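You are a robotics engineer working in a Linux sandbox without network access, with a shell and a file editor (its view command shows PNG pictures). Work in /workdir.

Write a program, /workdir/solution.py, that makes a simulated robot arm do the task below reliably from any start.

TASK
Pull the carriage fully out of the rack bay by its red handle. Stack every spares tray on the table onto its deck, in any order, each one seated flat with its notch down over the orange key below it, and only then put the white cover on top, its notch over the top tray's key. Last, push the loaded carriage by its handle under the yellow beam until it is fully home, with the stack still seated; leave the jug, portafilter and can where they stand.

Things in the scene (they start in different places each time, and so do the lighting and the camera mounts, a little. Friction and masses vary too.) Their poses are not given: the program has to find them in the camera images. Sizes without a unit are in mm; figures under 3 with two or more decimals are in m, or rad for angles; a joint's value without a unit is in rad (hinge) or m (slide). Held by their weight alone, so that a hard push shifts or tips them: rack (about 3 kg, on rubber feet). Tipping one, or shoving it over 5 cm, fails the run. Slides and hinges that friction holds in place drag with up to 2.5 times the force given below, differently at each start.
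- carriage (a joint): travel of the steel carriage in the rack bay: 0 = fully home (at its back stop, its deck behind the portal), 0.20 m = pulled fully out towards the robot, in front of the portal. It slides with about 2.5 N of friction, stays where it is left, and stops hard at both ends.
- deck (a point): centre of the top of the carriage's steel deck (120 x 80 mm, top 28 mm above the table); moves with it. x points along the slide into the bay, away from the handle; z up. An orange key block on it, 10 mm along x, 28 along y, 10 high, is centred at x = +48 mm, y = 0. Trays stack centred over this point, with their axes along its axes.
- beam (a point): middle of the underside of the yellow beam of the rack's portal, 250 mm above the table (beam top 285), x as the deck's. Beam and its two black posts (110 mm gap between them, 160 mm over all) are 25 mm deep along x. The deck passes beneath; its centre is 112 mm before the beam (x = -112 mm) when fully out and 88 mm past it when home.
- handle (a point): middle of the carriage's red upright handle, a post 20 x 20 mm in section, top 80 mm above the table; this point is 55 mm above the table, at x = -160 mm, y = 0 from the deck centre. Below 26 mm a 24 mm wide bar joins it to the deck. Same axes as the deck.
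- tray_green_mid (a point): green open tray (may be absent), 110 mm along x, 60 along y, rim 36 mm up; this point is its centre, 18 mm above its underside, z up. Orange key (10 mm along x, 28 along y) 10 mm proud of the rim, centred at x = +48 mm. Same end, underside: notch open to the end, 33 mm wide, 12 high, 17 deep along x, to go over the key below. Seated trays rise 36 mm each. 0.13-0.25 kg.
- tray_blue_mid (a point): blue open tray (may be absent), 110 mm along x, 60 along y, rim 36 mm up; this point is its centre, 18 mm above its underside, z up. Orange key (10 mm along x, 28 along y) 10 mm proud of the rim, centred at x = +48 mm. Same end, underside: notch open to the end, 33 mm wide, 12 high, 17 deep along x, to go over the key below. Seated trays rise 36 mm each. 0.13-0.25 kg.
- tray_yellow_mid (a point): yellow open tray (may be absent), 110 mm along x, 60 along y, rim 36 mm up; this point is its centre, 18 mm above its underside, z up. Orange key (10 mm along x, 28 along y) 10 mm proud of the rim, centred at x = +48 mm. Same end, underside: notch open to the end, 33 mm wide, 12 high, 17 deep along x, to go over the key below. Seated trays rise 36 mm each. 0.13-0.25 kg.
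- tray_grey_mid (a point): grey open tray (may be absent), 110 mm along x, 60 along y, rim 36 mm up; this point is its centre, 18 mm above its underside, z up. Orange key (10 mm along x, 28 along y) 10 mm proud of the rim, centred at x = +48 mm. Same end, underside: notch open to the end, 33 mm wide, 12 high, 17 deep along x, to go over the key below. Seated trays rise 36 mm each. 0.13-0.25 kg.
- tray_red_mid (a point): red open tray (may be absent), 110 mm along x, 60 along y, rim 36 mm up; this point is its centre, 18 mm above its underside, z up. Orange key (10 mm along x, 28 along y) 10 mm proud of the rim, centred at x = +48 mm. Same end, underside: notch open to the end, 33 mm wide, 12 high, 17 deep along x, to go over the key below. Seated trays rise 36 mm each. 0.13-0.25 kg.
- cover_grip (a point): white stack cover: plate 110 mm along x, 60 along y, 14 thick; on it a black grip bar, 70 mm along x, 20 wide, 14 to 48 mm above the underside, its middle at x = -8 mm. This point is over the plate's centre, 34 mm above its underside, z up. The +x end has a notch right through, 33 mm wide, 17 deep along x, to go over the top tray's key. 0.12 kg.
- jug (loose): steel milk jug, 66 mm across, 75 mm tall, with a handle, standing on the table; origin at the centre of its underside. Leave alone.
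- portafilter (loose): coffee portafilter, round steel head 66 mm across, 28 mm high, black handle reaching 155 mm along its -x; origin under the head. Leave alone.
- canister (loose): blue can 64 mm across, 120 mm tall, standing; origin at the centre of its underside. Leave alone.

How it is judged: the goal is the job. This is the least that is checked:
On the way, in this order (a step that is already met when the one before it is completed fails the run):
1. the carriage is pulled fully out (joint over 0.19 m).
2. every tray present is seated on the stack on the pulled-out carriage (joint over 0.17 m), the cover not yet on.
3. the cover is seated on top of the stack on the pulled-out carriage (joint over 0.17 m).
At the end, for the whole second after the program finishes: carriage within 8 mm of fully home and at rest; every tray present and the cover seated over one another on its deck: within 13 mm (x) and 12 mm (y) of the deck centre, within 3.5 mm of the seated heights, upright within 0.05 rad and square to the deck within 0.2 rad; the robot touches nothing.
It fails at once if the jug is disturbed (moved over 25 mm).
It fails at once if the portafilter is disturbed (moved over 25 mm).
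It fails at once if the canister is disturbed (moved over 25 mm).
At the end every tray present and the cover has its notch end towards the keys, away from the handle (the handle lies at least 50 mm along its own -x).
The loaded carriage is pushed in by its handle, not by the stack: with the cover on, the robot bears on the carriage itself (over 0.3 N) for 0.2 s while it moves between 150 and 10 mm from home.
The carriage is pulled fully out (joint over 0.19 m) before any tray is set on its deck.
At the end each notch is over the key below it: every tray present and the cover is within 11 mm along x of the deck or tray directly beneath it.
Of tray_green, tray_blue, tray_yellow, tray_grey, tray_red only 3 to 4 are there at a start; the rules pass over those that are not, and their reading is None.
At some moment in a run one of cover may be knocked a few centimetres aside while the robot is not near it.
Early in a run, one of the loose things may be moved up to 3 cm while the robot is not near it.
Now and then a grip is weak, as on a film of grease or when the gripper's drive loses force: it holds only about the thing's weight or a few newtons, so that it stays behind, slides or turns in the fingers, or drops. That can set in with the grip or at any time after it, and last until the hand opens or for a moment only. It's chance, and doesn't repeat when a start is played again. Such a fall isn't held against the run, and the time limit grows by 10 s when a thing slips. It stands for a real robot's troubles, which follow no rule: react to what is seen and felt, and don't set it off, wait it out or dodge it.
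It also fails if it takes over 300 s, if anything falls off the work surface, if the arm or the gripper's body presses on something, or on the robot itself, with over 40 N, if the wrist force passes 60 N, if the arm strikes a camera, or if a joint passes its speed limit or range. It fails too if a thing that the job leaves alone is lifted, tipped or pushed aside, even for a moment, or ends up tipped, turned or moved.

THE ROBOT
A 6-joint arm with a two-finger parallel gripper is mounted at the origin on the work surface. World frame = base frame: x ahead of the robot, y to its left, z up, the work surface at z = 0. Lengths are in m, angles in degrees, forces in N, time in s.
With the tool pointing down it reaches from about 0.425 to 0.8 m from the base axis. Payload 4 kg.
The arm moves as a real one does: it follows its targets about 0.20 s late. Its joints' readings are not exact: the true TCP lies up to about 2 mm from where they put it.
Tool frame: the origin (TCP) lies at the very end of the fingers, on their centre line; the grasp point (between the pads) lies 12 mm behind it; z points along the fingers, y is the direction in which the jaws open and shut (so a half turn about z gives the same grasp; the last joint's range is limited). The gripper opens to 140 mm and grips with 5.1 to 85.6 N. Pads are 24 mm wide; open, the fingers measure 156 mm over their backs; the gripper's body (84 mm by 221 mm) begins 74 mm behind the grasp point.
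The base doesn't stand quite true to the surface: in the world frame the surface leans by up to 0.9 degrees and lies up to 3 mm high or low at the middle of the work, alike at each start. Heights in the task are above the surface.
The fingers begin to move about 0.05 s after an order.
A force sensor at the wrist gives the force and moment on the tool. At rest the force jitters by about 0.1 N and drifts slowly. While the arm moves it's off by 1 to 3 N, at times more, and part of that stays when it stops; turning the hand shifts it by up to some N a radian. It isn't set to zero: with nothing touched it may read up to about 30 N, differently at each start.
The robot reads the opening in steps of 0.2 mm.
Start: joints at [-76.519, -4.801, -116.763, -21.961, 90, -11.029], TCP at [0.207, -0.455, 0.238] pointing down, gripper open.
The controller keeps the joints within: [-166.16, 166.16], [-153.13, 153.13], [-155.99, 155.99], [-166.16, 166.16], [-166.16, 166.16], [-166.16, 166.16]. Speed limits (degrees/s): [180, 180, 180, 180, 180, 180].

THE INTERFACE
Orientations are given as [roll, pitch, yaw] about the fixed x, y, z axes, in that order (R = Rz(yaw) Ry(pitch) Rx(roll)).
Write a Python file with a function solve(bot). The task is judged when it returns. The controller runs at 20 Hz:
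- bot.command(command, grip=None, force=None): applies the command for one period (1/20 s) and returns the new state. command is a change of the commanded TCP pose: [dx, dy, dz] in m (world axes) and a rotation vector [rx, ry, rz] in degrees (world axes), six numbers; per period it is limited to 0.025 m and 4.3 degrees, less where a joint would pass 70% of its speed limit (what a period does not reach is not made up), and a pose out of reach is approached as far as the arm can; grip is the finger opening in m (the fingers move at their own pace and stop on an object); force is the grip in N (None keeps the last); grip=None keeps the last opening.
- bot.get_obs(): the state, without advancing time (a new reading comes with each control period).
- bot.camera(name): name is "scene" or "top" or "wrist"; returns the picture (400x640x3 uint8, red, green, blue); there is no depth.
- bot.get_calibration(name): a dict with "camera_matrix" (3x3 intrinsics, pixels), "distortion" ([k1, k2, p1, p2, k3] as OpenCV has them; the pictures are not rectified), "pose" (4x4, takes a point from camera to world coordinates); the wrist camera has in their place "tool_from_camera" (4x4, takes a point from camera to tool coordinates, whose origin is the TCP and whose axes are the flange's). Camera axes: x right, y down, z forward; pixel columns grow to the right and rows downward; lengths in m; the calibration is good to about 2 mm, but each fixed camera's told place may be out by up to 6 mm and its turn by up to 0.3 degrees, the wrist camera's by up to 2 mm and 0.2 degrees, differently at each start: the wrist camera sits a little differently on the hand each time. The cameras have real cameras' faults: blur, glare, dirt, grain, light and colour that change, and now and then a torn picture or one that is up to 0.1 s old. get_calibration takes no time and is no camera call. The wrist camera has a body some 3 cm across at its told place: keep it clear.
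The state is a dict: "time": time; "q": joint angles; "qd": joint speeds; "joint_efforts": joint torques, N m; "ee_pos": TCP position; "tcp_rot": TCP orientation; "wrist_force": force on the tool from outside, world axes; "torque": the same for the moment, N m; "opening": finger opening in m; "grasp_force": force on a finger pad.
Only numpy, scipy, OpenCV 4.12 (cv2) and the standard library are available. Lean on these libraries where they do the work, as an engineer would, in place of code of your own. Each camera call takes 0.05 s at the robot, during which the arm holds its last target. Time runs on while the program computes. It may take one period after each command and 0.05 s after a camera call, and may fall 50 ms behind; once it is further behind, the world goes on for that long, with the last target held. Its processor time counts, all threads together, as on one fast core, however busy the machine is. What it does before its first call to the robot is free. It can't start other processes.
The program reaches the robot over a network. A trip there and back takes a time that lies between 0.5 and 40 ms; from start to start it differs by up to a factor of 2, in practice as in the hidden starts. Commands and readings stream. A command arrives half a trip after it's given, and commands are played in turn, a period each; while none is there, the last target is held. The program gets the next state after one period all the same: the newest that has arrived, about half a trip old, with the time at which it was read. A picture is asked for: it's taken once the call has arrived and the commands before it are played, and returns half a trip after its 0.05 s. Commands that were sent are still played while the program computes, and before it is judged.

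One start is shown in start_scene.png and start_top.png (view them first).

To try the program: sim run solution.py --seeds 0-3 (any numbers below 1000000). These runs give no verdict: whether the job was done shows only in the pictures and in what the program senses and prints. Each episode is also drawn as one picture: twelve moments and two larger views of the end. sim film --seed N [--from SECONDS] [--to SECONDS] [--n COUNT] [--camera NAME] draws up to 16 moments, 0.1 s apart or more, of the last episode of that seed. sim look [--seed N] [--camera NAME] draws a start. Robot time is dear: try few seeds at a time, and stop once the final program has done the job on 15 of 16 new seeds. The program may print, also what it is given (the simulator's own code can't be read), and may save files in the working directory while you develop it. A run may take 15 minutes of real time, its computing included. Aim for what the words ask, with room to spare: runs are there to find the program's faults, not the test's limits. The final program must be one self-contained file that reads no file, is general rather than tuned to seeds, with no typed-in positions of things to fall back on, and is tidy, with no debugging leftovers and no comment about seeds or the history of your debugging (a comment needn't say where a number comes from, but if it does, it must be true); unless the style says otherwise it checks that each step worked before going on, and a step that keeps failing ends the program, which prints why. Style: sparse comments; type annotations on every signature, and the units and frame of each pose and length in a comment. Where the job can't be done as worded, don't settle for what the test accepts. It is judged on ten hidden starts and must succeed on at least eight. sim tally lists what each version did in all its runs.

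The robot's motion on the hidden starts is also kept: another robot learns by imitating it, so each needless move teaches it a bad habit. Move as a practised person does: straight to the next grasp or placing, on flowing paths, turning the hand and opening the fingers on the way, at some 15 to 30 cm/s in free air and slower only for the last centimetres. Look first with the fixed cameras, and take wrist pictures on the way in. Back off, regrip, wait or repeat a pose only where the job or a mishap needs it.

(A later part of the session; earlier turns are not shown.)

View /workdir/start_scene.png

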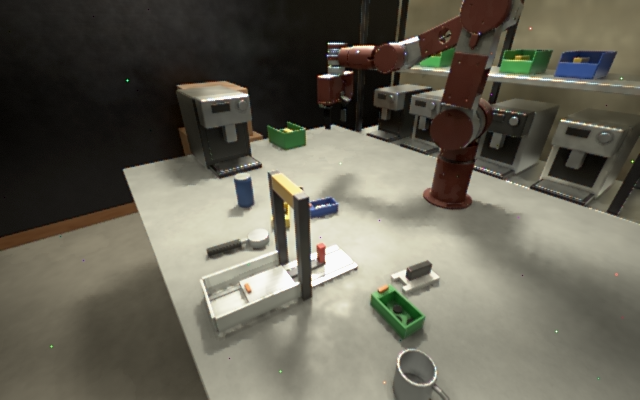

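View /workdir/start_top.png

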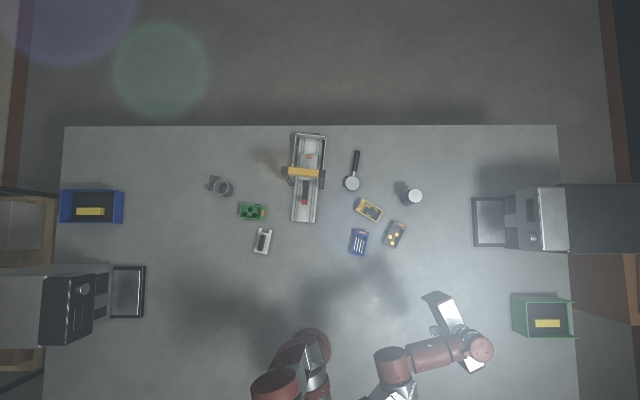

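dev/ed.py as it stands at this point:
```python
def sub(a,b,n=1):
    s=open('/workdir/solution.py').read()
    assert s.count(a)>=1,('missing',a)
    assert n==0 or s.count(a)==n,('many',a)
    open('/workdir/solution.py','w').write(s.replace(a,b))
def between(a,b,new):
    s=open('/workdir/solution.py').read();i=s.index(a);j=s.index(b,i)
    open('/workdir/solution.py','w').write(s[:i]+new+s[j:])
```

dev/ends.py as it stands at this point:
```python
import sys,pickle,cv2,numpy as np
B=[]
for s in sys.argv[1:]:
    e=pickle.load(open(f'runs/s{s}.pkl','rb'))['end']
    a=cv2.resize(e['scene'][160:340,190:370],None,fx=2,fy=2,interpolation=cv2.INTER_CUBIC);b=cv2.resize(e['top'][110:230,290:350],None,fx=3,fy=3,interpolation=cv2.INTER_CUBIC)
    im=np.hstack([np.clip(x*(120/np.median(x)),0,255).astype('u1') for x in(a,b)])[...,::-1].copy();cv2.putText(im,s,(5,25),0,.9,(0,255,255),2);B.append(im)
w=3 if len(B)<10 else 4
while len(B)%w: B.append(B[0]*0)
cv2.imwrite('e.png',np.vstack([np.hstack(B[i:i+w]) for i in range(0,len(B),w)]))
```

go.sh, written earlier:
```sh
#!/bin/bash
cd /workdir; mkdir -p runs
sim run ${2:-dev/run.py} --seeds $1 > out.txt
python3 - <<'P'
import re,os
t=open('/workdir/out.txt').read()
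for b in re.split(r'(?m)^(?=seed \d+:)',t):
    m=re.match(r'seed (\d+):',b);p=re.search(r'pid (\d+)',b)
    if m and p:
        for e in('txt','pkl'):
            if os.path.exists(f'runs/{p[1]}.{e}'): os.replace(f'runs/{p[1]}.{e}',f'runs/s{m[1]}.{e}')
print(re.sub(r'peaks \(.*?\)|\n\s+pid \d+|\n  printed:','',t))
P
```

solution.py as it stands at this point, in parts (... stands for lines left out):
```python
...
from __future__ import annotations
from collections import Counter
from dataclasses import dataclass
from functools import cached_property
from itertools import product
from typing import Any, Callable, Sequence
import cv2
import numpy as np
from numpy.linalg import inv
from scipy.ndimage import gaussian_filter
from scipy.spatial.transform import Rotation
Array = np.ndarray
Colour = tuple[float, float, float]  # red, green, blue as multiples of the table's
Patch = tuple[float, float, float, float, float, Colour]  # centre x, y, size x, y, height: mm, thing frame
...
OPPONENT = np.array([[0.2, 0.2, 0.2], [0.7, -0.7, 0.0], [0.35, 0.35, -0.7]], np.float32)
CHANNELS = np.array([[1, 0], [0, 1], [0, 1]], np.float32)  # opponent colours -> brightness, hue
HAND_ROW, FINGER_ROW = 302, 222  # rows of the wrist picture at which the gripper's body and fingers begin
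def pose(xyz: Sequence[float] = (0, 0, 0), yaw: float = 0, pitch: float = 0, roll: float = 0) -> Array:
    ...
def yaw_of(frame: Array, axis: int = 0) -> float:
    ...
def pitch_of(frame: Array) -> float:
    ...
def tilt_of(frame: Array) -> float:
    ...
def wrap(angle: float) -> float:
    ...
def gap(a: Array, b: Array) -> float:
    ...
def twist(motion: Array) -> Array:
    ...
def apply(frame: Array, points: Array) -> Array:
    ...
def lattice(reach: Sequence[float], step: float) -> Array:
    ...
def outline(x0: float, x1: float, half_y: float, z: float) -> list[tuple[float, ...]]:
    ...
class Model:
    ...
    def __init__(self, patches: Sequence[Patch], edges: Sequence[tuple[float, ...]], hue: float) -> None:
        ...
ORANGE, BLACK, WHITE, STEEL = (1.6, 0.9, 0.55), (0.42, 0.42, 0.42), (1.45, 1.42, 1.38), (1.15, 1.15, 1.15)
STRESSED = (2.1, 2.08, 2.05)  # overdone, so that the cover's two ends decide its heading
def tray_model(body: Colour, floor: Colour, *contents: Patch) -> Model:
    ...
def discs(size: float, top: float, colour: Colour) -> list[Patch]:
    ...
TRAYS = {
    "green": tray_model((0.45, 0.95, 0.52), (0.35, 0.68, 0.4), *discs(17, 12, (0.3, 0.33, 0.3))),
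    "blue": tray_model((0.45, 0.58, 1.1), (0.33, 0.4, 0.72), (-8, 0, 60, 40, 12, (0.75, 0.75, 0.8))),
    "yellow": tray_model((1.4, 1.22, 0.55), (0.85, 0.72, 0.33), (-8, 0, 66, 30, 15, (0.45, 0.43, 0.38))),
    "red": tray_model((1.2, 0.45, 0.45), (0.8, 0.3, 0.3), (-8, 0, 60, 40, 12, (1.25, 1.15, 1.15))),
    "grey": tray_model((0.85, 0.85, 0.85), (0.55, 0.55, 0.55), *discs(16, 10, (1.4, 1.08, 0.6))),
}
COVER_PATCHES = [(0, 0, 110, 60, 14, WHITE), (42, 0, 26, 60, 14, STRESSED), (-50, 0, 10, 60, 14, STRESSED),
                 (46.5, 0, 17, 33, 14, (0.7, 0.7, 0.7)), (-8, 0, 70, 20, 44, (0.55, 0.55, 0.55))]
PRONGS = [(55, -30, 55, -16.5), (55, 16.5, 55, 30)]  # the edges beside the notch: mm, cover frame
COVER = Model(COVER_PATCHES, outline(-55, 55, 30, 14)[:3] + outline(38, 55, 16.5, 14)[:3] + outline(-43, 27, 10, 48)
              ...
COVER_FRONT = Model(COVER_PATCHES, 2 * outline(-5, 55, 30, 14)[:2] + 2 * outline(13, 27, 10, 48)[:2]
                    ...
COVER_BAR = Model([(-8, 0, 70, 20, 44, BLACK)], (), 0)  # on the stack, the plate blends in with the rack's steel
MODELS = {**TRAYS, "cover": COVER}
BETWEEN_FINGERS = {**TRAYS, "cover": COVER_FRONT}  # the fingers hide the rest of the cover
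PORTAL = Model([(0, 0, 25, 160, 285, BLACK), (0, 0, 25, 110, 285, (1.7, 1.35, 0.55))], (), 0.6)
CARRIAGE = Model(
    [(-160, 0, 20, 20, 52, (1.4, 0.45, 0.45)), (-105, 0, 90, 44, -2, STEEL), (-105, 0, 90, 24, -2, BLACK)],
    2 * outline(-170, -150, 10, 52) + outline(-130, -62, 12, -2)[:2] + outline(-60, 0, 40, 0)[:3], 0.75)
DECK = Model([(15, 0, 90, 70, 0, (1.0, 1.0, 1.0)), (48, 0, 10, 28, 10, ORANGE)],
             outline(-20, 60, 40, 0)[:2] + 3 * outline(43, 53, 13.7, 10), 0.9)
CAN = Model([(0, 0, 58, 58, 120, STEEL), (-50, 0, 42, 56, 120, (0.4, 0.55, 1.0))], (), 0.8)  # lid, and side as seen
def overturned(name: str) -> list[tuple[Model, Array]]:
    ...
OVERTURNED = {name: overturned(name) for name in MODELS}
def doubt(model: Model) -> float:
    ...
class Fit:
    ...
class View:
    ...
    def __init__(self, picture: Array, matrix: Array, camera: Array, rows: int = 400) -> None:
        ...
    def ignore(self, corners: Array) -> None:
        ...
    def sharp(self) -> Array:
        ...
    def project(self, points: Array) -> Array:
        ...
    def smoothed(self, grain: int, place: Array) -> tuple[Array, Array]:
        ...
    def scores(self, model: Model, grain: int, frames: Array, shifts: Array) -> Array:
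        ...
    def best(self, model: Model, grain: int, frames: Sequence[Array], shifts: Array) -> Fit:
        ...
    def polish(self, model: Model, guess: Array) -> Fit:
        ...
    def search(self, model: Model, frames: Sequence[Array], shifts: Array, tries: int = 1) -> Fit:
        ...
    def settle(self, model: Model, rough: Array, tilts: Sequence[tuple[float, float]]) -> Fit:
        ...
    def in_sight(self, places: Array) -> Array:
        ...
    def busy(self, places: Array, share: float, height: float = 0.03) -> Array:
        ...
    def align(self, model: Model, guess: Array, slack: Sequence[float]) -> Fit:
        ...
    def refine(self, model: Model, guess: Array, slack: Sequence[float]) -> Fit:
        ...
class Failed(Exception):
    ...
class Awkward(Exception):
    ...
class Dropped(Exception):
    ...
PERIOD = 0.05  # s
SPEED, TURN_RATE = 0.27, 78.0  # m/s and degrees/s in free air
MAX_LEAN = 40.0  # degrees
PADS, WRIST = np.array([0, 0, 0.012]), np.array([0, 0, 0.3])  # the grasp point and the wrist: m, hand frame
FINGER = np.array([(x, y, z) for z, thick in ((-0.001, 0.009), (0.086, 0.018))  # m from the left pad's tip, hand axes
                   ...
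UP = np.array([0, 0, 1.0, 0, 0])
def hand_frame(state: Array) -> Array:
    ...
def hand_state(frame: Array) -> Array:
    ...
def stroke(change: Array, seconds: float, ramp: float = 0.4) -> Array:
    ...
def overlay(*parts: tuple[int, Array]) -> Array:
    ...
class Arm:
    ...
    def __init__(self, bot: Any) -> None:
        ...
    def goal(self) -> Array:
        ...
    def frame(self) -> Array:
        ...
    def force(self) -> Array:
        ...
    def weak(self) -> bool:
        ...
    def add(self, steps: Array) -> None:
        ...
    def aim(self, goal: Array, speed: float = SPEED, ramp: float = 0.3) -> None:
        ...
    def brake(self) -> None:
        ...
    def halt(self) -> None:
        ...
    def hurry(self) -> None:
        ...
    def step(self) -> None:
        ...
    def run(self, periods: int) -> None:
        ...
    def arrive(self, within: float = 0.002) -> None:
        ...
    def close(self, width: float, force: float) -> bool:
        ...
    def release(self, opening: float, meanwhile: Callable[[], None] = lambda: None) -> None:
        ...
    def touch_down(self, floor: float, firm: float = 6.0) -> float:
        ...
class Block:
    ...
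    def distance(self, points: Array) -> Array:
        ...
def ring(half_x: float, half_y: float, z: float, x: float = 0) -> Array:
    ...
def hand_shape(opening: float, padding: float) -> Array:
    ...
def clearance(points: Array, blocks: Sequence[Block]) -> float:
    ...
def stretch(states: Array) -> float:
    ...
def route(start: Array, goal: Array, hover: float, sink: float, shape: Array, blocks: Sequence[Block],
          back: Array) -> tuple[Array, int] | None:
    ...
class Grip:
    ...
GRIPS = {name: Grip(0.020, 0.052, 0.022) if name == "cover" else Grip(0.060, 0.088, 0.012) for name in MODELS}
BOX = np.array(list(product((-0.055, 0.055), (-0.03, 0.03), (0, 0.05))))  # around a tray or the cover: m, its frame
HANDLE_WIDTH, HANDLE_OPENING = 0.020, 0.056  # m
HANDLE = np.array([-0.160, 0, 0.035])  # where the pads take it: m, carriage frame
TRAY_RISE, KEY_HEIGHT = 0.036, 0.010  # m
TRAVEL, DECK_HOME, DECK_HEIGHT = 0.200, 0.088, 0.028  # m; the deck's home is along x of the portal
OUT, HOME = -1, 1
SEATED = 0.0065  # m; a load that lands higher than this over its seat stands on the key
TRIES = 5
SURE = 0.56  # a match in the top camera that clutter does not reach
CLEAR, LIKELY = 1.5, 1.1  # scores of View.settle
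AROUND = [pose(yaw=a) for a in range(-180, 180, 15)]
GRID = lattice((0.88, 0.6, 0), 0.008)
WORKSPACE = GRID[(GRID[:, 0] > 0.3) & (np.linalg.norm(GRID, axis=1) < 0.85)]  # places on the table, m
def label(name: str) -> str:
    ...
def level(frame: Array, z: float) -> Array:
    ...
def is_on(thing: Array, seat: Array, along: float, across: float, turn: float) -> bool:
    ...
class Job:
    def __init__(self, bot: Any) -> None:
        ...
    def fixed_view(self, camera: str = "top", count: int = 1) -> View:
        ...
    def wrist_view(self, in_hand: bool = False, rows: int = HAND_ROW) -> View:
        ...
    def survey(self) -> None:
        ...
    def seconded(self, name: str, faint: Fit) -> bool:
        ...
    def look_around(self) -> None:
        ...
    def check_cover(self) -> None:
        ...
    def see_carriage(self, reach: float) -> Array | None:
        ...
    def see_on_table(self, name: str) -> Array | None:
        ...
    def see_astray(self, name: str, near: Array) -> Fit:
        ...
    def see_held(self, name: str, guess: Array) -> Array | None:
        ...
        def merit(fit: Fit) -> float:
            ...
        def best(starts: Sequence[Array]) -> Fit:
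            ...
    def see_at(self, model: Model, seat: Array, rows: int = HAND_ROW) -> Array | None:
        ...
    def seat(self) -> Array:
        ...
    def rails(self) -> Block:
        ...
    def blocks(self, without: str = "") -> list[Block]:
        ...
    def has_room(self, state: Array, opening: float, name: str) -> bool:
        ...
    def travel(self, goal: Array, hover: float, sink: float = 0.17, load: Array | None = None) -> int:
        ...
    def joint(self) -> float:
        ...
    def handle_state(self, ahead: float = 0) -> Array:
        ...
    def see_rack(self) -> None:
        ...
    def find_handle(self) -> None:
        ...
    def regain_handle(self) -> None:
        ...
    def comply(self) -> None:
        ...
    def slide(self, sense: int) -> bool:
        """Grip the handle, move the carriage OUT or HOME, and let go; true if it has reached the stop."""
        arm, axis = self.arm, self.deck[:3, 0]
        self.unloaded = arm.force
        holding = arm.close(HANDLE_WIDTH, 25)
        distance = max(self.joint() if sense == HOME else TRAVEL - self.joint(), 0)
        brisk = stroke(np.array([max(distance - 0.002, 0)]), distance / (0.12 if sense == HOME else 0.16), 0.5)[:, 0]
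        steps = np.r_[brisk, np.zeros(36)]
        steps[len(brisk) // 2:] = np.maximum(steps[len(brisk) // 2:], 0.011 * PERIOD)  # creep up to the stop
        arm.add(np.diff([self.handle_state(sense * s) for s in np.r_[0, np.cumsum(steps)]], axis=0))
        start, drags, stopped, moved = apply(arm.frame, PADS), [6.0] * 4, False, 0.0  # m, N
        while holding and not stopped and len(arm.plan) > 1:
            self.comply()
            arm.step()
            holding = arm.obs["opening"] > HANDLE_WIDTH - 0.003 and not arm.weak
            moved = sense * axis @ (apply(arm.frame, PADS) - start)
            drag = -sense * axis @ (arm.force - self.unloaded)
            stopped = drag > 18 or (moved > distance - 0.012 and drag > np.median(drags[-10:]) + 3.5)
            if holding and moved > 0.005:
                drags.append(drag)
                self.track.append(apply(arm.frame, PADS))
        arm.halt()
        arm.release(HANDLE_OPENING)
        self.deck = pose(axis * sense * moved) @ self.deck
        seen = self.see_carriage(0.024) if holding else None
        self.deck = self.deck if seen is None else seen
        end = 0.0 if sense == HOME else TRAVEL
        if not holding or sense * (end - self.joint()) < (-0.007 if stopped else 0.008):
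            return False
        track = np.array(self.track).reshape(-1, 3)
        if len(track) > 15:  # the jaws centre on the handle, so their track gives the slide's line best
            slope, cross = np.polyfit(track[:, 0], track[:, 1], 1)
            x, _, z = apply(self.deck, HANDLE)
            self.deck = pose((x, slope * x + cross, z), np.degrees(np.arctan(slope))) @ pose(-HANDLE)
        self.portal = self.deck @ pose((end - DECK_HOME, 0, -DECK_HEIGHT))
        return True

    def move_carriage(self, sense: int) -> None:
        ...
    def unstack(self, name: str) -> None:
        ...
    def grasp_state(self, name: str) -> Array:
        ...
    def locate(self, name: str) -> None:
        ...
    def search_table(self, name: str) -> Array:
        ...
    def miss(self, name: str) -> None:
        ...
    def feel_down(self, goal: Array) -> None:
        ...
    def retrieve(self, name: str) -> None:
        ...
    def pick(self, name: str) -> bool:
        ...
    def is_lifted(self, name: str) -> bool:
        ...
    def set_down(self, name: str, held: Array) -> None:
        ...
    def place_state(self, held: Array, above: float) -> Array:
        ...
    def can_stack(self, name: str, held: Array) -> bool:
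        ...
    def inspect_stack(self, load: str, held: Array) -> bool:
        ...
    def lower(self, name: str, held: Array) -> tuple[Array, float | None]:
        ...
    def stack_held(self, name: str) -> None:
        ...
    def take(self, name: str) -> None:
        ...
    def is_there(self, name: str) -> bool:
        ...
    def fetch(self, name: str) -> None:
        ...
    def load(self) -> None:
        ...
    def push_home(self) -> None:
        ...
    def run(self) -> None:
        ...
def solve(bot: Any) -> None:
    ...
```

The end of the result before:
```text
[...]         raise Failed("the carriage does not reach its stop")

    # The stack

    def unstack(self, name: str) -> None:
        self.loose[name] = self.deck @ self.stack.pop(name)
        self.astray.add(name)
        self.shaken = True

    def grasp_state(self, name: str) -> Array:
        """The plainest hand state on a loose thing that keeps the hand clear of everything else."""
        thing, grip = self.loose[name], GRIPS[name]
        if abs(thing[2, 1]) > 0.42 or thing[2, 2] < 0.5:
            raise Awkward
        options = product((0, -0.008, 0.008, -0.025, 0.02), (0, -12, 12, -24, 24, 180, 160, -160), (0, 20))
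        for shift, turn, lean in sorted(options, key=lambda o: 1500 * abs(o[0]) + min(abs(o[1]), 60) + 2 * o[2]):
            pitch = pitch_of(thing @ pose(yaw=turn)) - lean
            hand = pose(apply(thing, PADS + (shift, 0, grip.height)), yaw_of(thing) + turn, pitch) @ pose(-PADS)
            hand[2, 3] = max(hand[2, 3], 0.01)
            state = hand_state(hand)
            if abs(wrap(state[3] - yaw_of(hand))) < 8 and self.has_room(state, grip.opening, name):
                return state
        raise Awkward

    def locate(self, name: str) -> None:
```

```bash
cd /workdir && cat > dev/e20.py <<'E'
import sys,re;sys.path.insert(0,'dev')
from ed import *
between('''        brisk = stroke(np.array([max(distance''','''        arm.add(np.diff([self.handle_state(sense''','''        pace, creep = (0.12, 0.011) if sense == HOME else (0.16, 0.015)  # m/s on the way and up to the stop
        brisk = stroke(np.array([max(distance - 0.002, 0)]), distance / pace, 0.5)[:, 0]
        steps = np.r_[brisk, np.zeros(round(0.02 / (creep * PERIOD)))]
        steps[len(brisk) // 2:] = np.maximum(steps[len(brisk) // 2:], creep * PERIOD)
''')
E
python3 dev/e20.py && python3 -c "import solution" && cp solution.py dev/v4.py && sim run solution.py --seeds 200-203
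```

```text
seed 200: ran (46.15 s, 0.68 s of it while the program computed)
  peaks (forces smoothed over 0.04 s; joint_speed as a share of its limit): {'wrist_N': 20.56, 'joint_speed': 0.54}
  printed:
    done: red, blue, green, grey, cover stacked and the carriage home
seed 201: ran (44.75 s, 0.68 s of it while the program computed)
  peaks (forces smoothed over 0.04 s; joint_speed as a share of its limit): {'wrist_N': 19.98, 'joint_speed': 0.53}
  printed:
    done: red, grey, green, yellow, cover stacked and the carriage home
seed 202: ran (38.45 s, 0.74 s of it while the program computed)
  peaks (forces smoothed over 0.04 s; joint_speed as a share of its limit): {'wrist_N': 19.46, 'joint_speed': 0.56}
  printed:
    done: blue, yellow, red, cover stacked and the carriage home
seed 203: ran (46.12 s, 0.78 s of it while the program computed)
  peaks (forces smoothed over 0.04 s; joint_speed as a share of its limit): {'wrist_N': 24.74, 'joint_speed': 0.52}
  printed:
    done: red, blue, green, yellow, cover stacked and the carriage home
seed 200 drawn, picture: /workdir/pics/film_59_200.png
seed 201 drawn, picture: /workdir/pics/film_59_201.png
seed 202 drawn, picture: /workdir/pics/film_59_202.png
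seed 203 drawn, picture: /workdir/pics/film_59_203.png
4 run
```

View /workdir/pics/film_59_202.png

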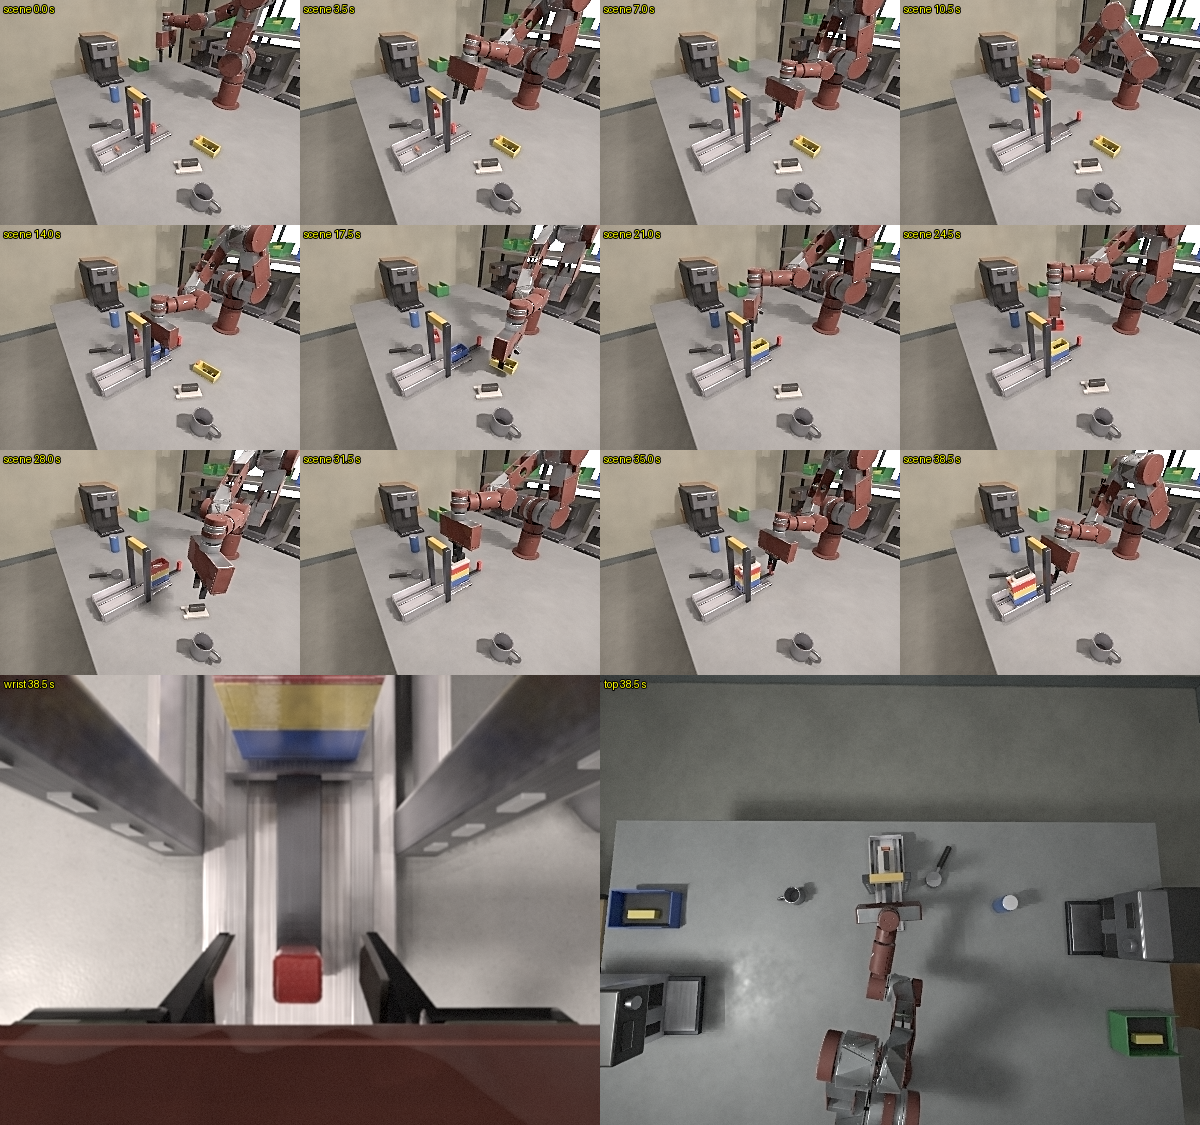

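```bash
cd /workdir && cat > dev/films.py <<'E'
import sys,glob,os,cv2,numpy as np
B=[]
for s in sys.argv[1:]:
    f=max(glob.glob(f'pics/film_*_{s}.png'),key=os.path.getmtime);im=cv2.imread(f)
    a=cv2.resize(im[520:640,965:1085],(360,360),interpolation=cv2.INTER_CUBIC);w=cv2.resize(im[675:1035,170:430],(260,360));t=im[780:1040,730:1060];t=cv2.resize(t,(457,360),interpolation=cv2.INTER_CUBIC)
    r=np.hstack([np.clip(x*(125/max(np.median(x),5)),0,255).astype('u1') for x in(a,w,t)]);cv2.putText(r,s,(5,25),0,.9,(0,255,255),2);B.append(r)
while len(B)%2: B.append(B[0]*0)
cv2.imwrite('e.png',np.vstack([np.hstack(B[i:i+2]) for i in range(0,len(B),2)]))
E
sim run solution.py --seeds 204-207 | grep -v "drawn\|printed" | sed 's/peaks (.*limit)//' && python3 dev/films.py 200 201 202 203 204 205 206 207
```

View /workdir/e.png

```text
seed 204: ran (45.34 s, 0.67 s of it while the program computed)
  : {'wrist_N': 18.18, 'joint_speed': 0.45}
    done: grey, yellow, green, red, cover stacked and the carriage home
seed 205: ran (38.78 s, 0.68 s of it while the program computed)
  : {'wrist_N': 14.78, 'joint_speed': 0.49}
    done: yellow, red, grey, cover stacked and the carriage home
seed 206: ran (45.73 s, 0.71 s of it while the program computed)
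  : {'wrist_N': 19.45, 'joint_speed': 0.46}
    the grip on the blue tray is not sound
    done: red, grey, blue, yellow, cover stacked and the carriage home
seed 207: ran (39.93 s, 0.73 s of it while the program computed)
  : {'wrist_N': 23.58, 'joint_speed': 0.39}
    done: grey, red, green, cover stacked and the carriage home
4 run
```

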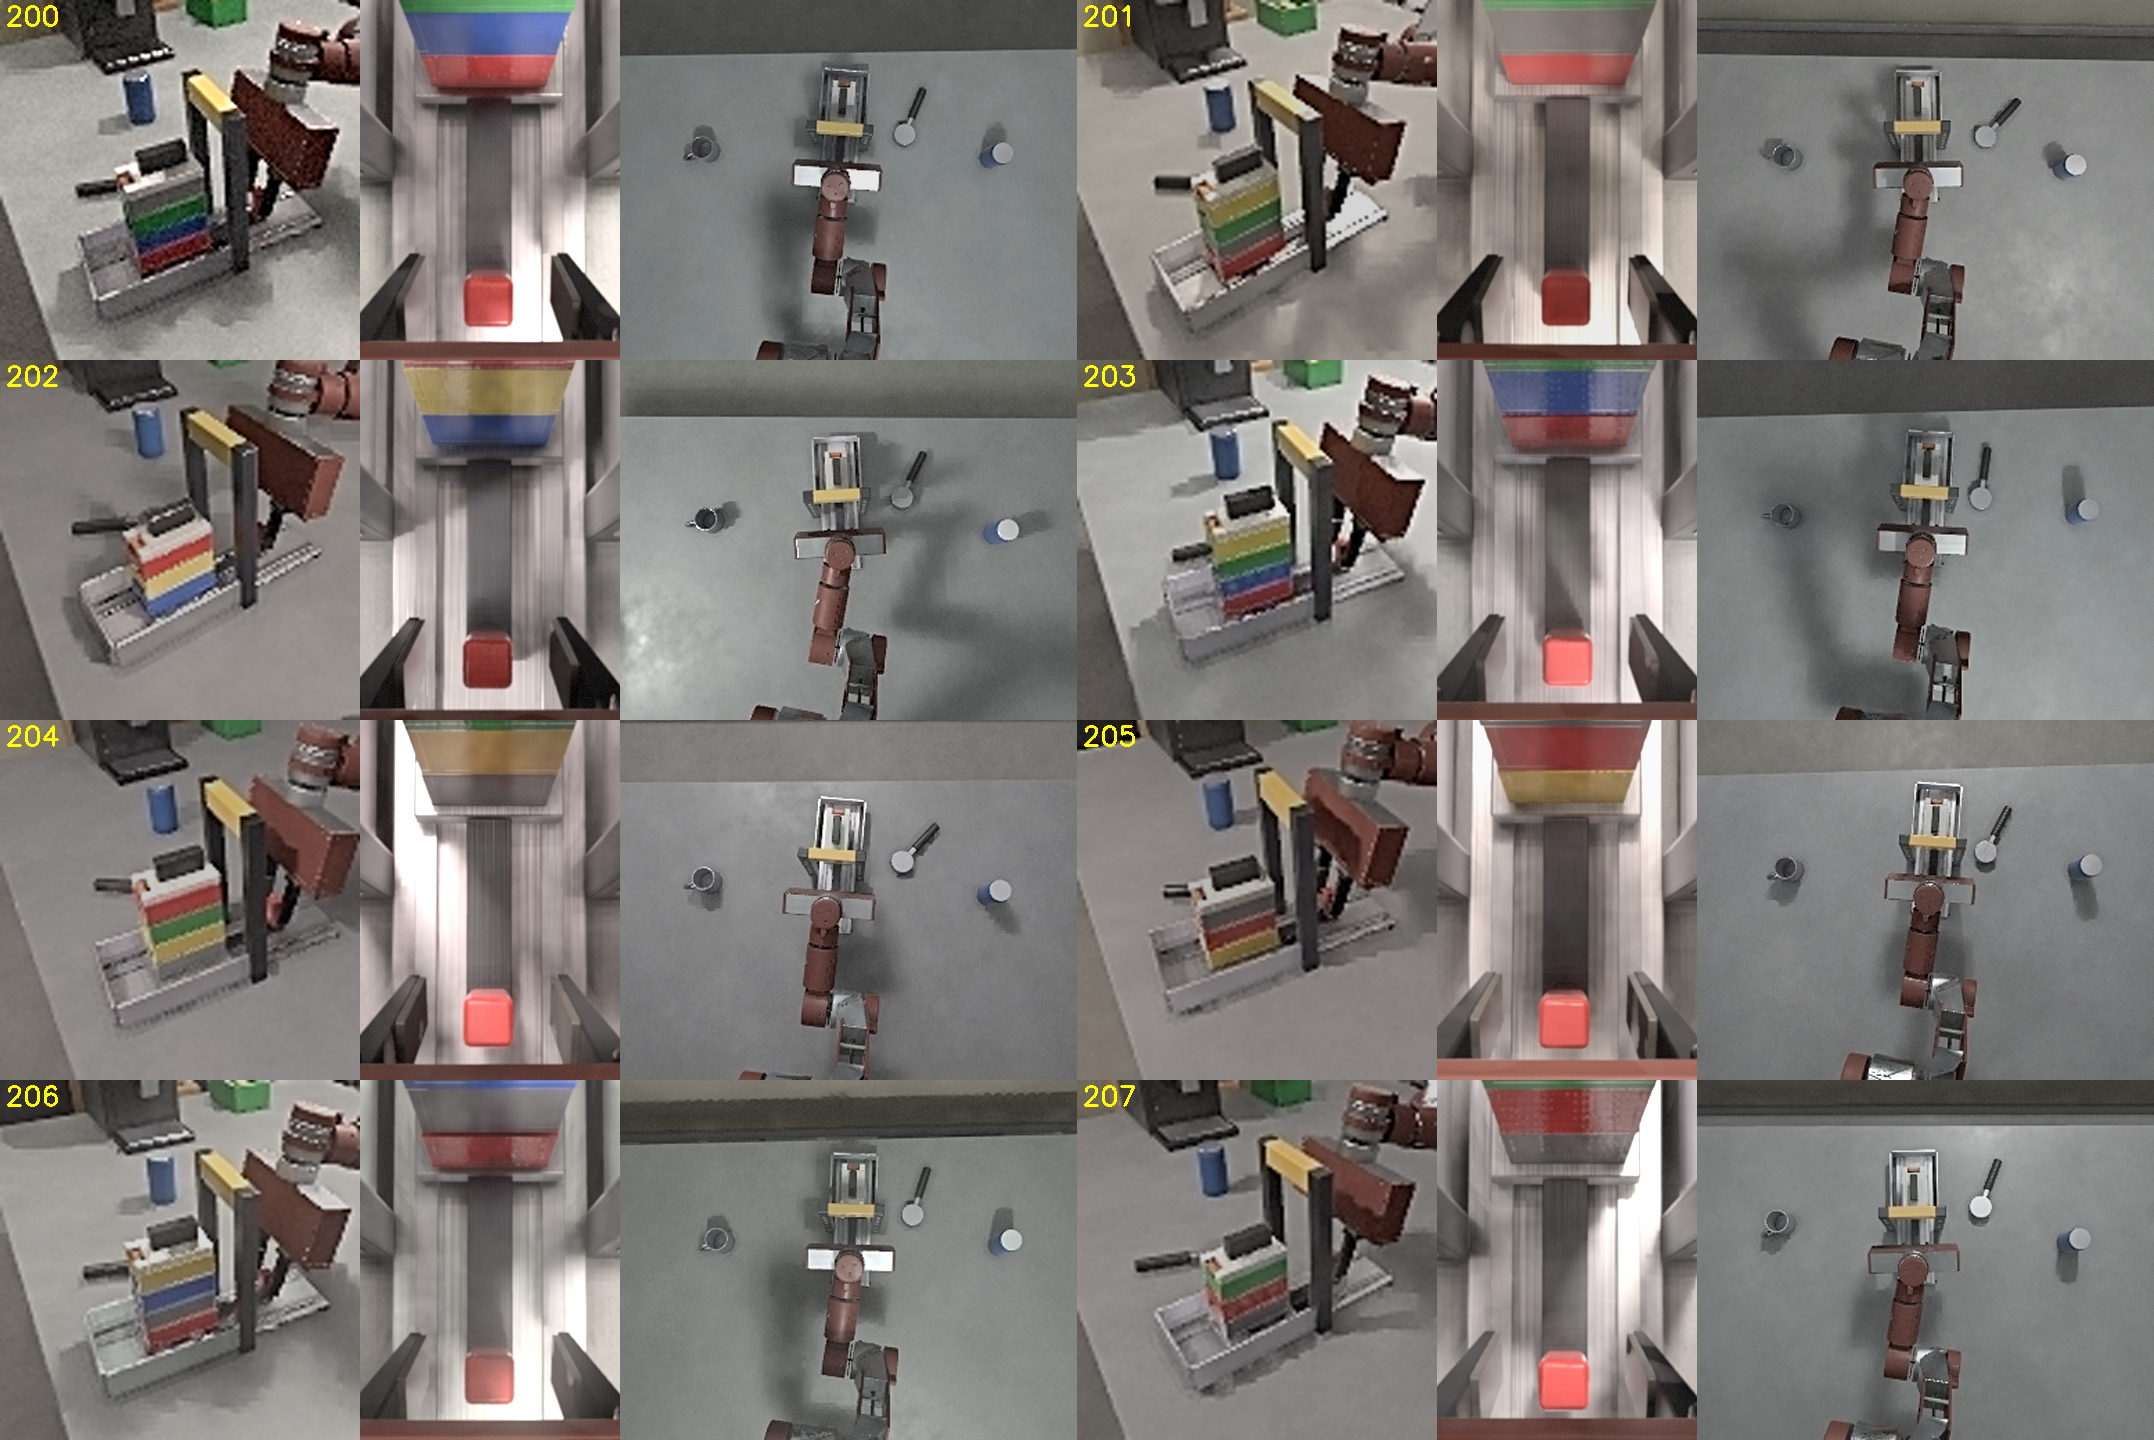

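```bash
cd /workdir && echo '{"retreat":1}' > dev/cfg.json && dev/go.sh 1,3 dev/inject.py && echo '{"1":{"k":16,"len":12,"gap":0.001,"grease":1},"4":{"d":0.07,"len":5,"gap":0.003},"7":{"d":0.12,"len":5,"gap":0.003}}' > dev/cfg.json && dev/go.sh 20,23 dev/inject.py && python3 dev/ends.py 1 3 20 23
```

View /workdir/e.png

```text
seed 1: ran (56.38 s, 1.68 s of it while the program computed)
  : {'wrist_N': 30.61, 'joint_speed': 0.62}
    23.3 the grip on the blue tray is not sound
    46.5 the cover does not look seated any more
    54.7 done: grey, yellow, blue, red, cover stacked and the carriage home
seed 3: ran (56.98 s, 2.83 s of it while the program computed)
  : {'wrist_N': 30.24, 'joint_speed': 0.61}
    45.6 the cover does not look seated any more
    55.0 the grip on the cover is not sound
    55.0 stopped: there is no clear way for the hand
seed 1 drawn, picture: /workdir/pics/film_65_1.png
seed 3 drawn, picture: /workdir/pics/film_65_3.png
2 run

seed 20: ran (51.01 s, 1.45 s of it while the program computed)
  : {'wrist_N': 15.96, 'joint_speed': 0.55}
    INJECT 1 5.6 {'k': 16, 'len': 12, 'gap': 0.001, 'grease': 1}
    6.5 the grip on the handle failed; taking it again
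    INJECT 4 21.8 {'d': 0.07, 'len': 5, 'gap': 0.003}
    22.4 the yellow tray has slipped out of the fingers
    40.0 the grip on the cover is not sound
    49.2 done: grey, yellow, red, cover stacked and the carriage home
seed 23: ran (82.71 s, 4.97 s of it while the program computed)
  : {'wrist_N': 19.06, 'joint_speed': 0.6}
    INJECT 1 5.5 {'k': 16, 'len': 12, 'gap': 0.001, 'grease': 1}
    6.4 the grip on the handle failed; taking it again
    INJECT 4 21.2 {'d': 0.07, 'len': 5, 'gap': 0.003}
    21.8 the yellow tray has slipped out of the fingers
    26.7 the yellow tray is not where it was taken to be
    33.6 the yellow tray is not where it was taken to be
    40.6 the yellow tray is not where it was taken to be
    44.2 the yellow tray is overturned or hemmed in; taking it by its ends
    56.6 the yellow tray is overturned or hemmed in; taking it by its ends
    70.5 the yellow tray is not where it was taken to be
    73.9 the yellow tray is not where it was taken to be
    77.4 the yellow tray is not where it was taken to be
    80.8 the yellow tray is not where it was taken to be
    81.0 stopped: the yellow tray cannot be seated on the stack
seed 20 drawn, picture: /workdir/pics/film_67_20.png
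seed 23 drawn, picture: /workdir/pics/film_67_23.png
2 run
```

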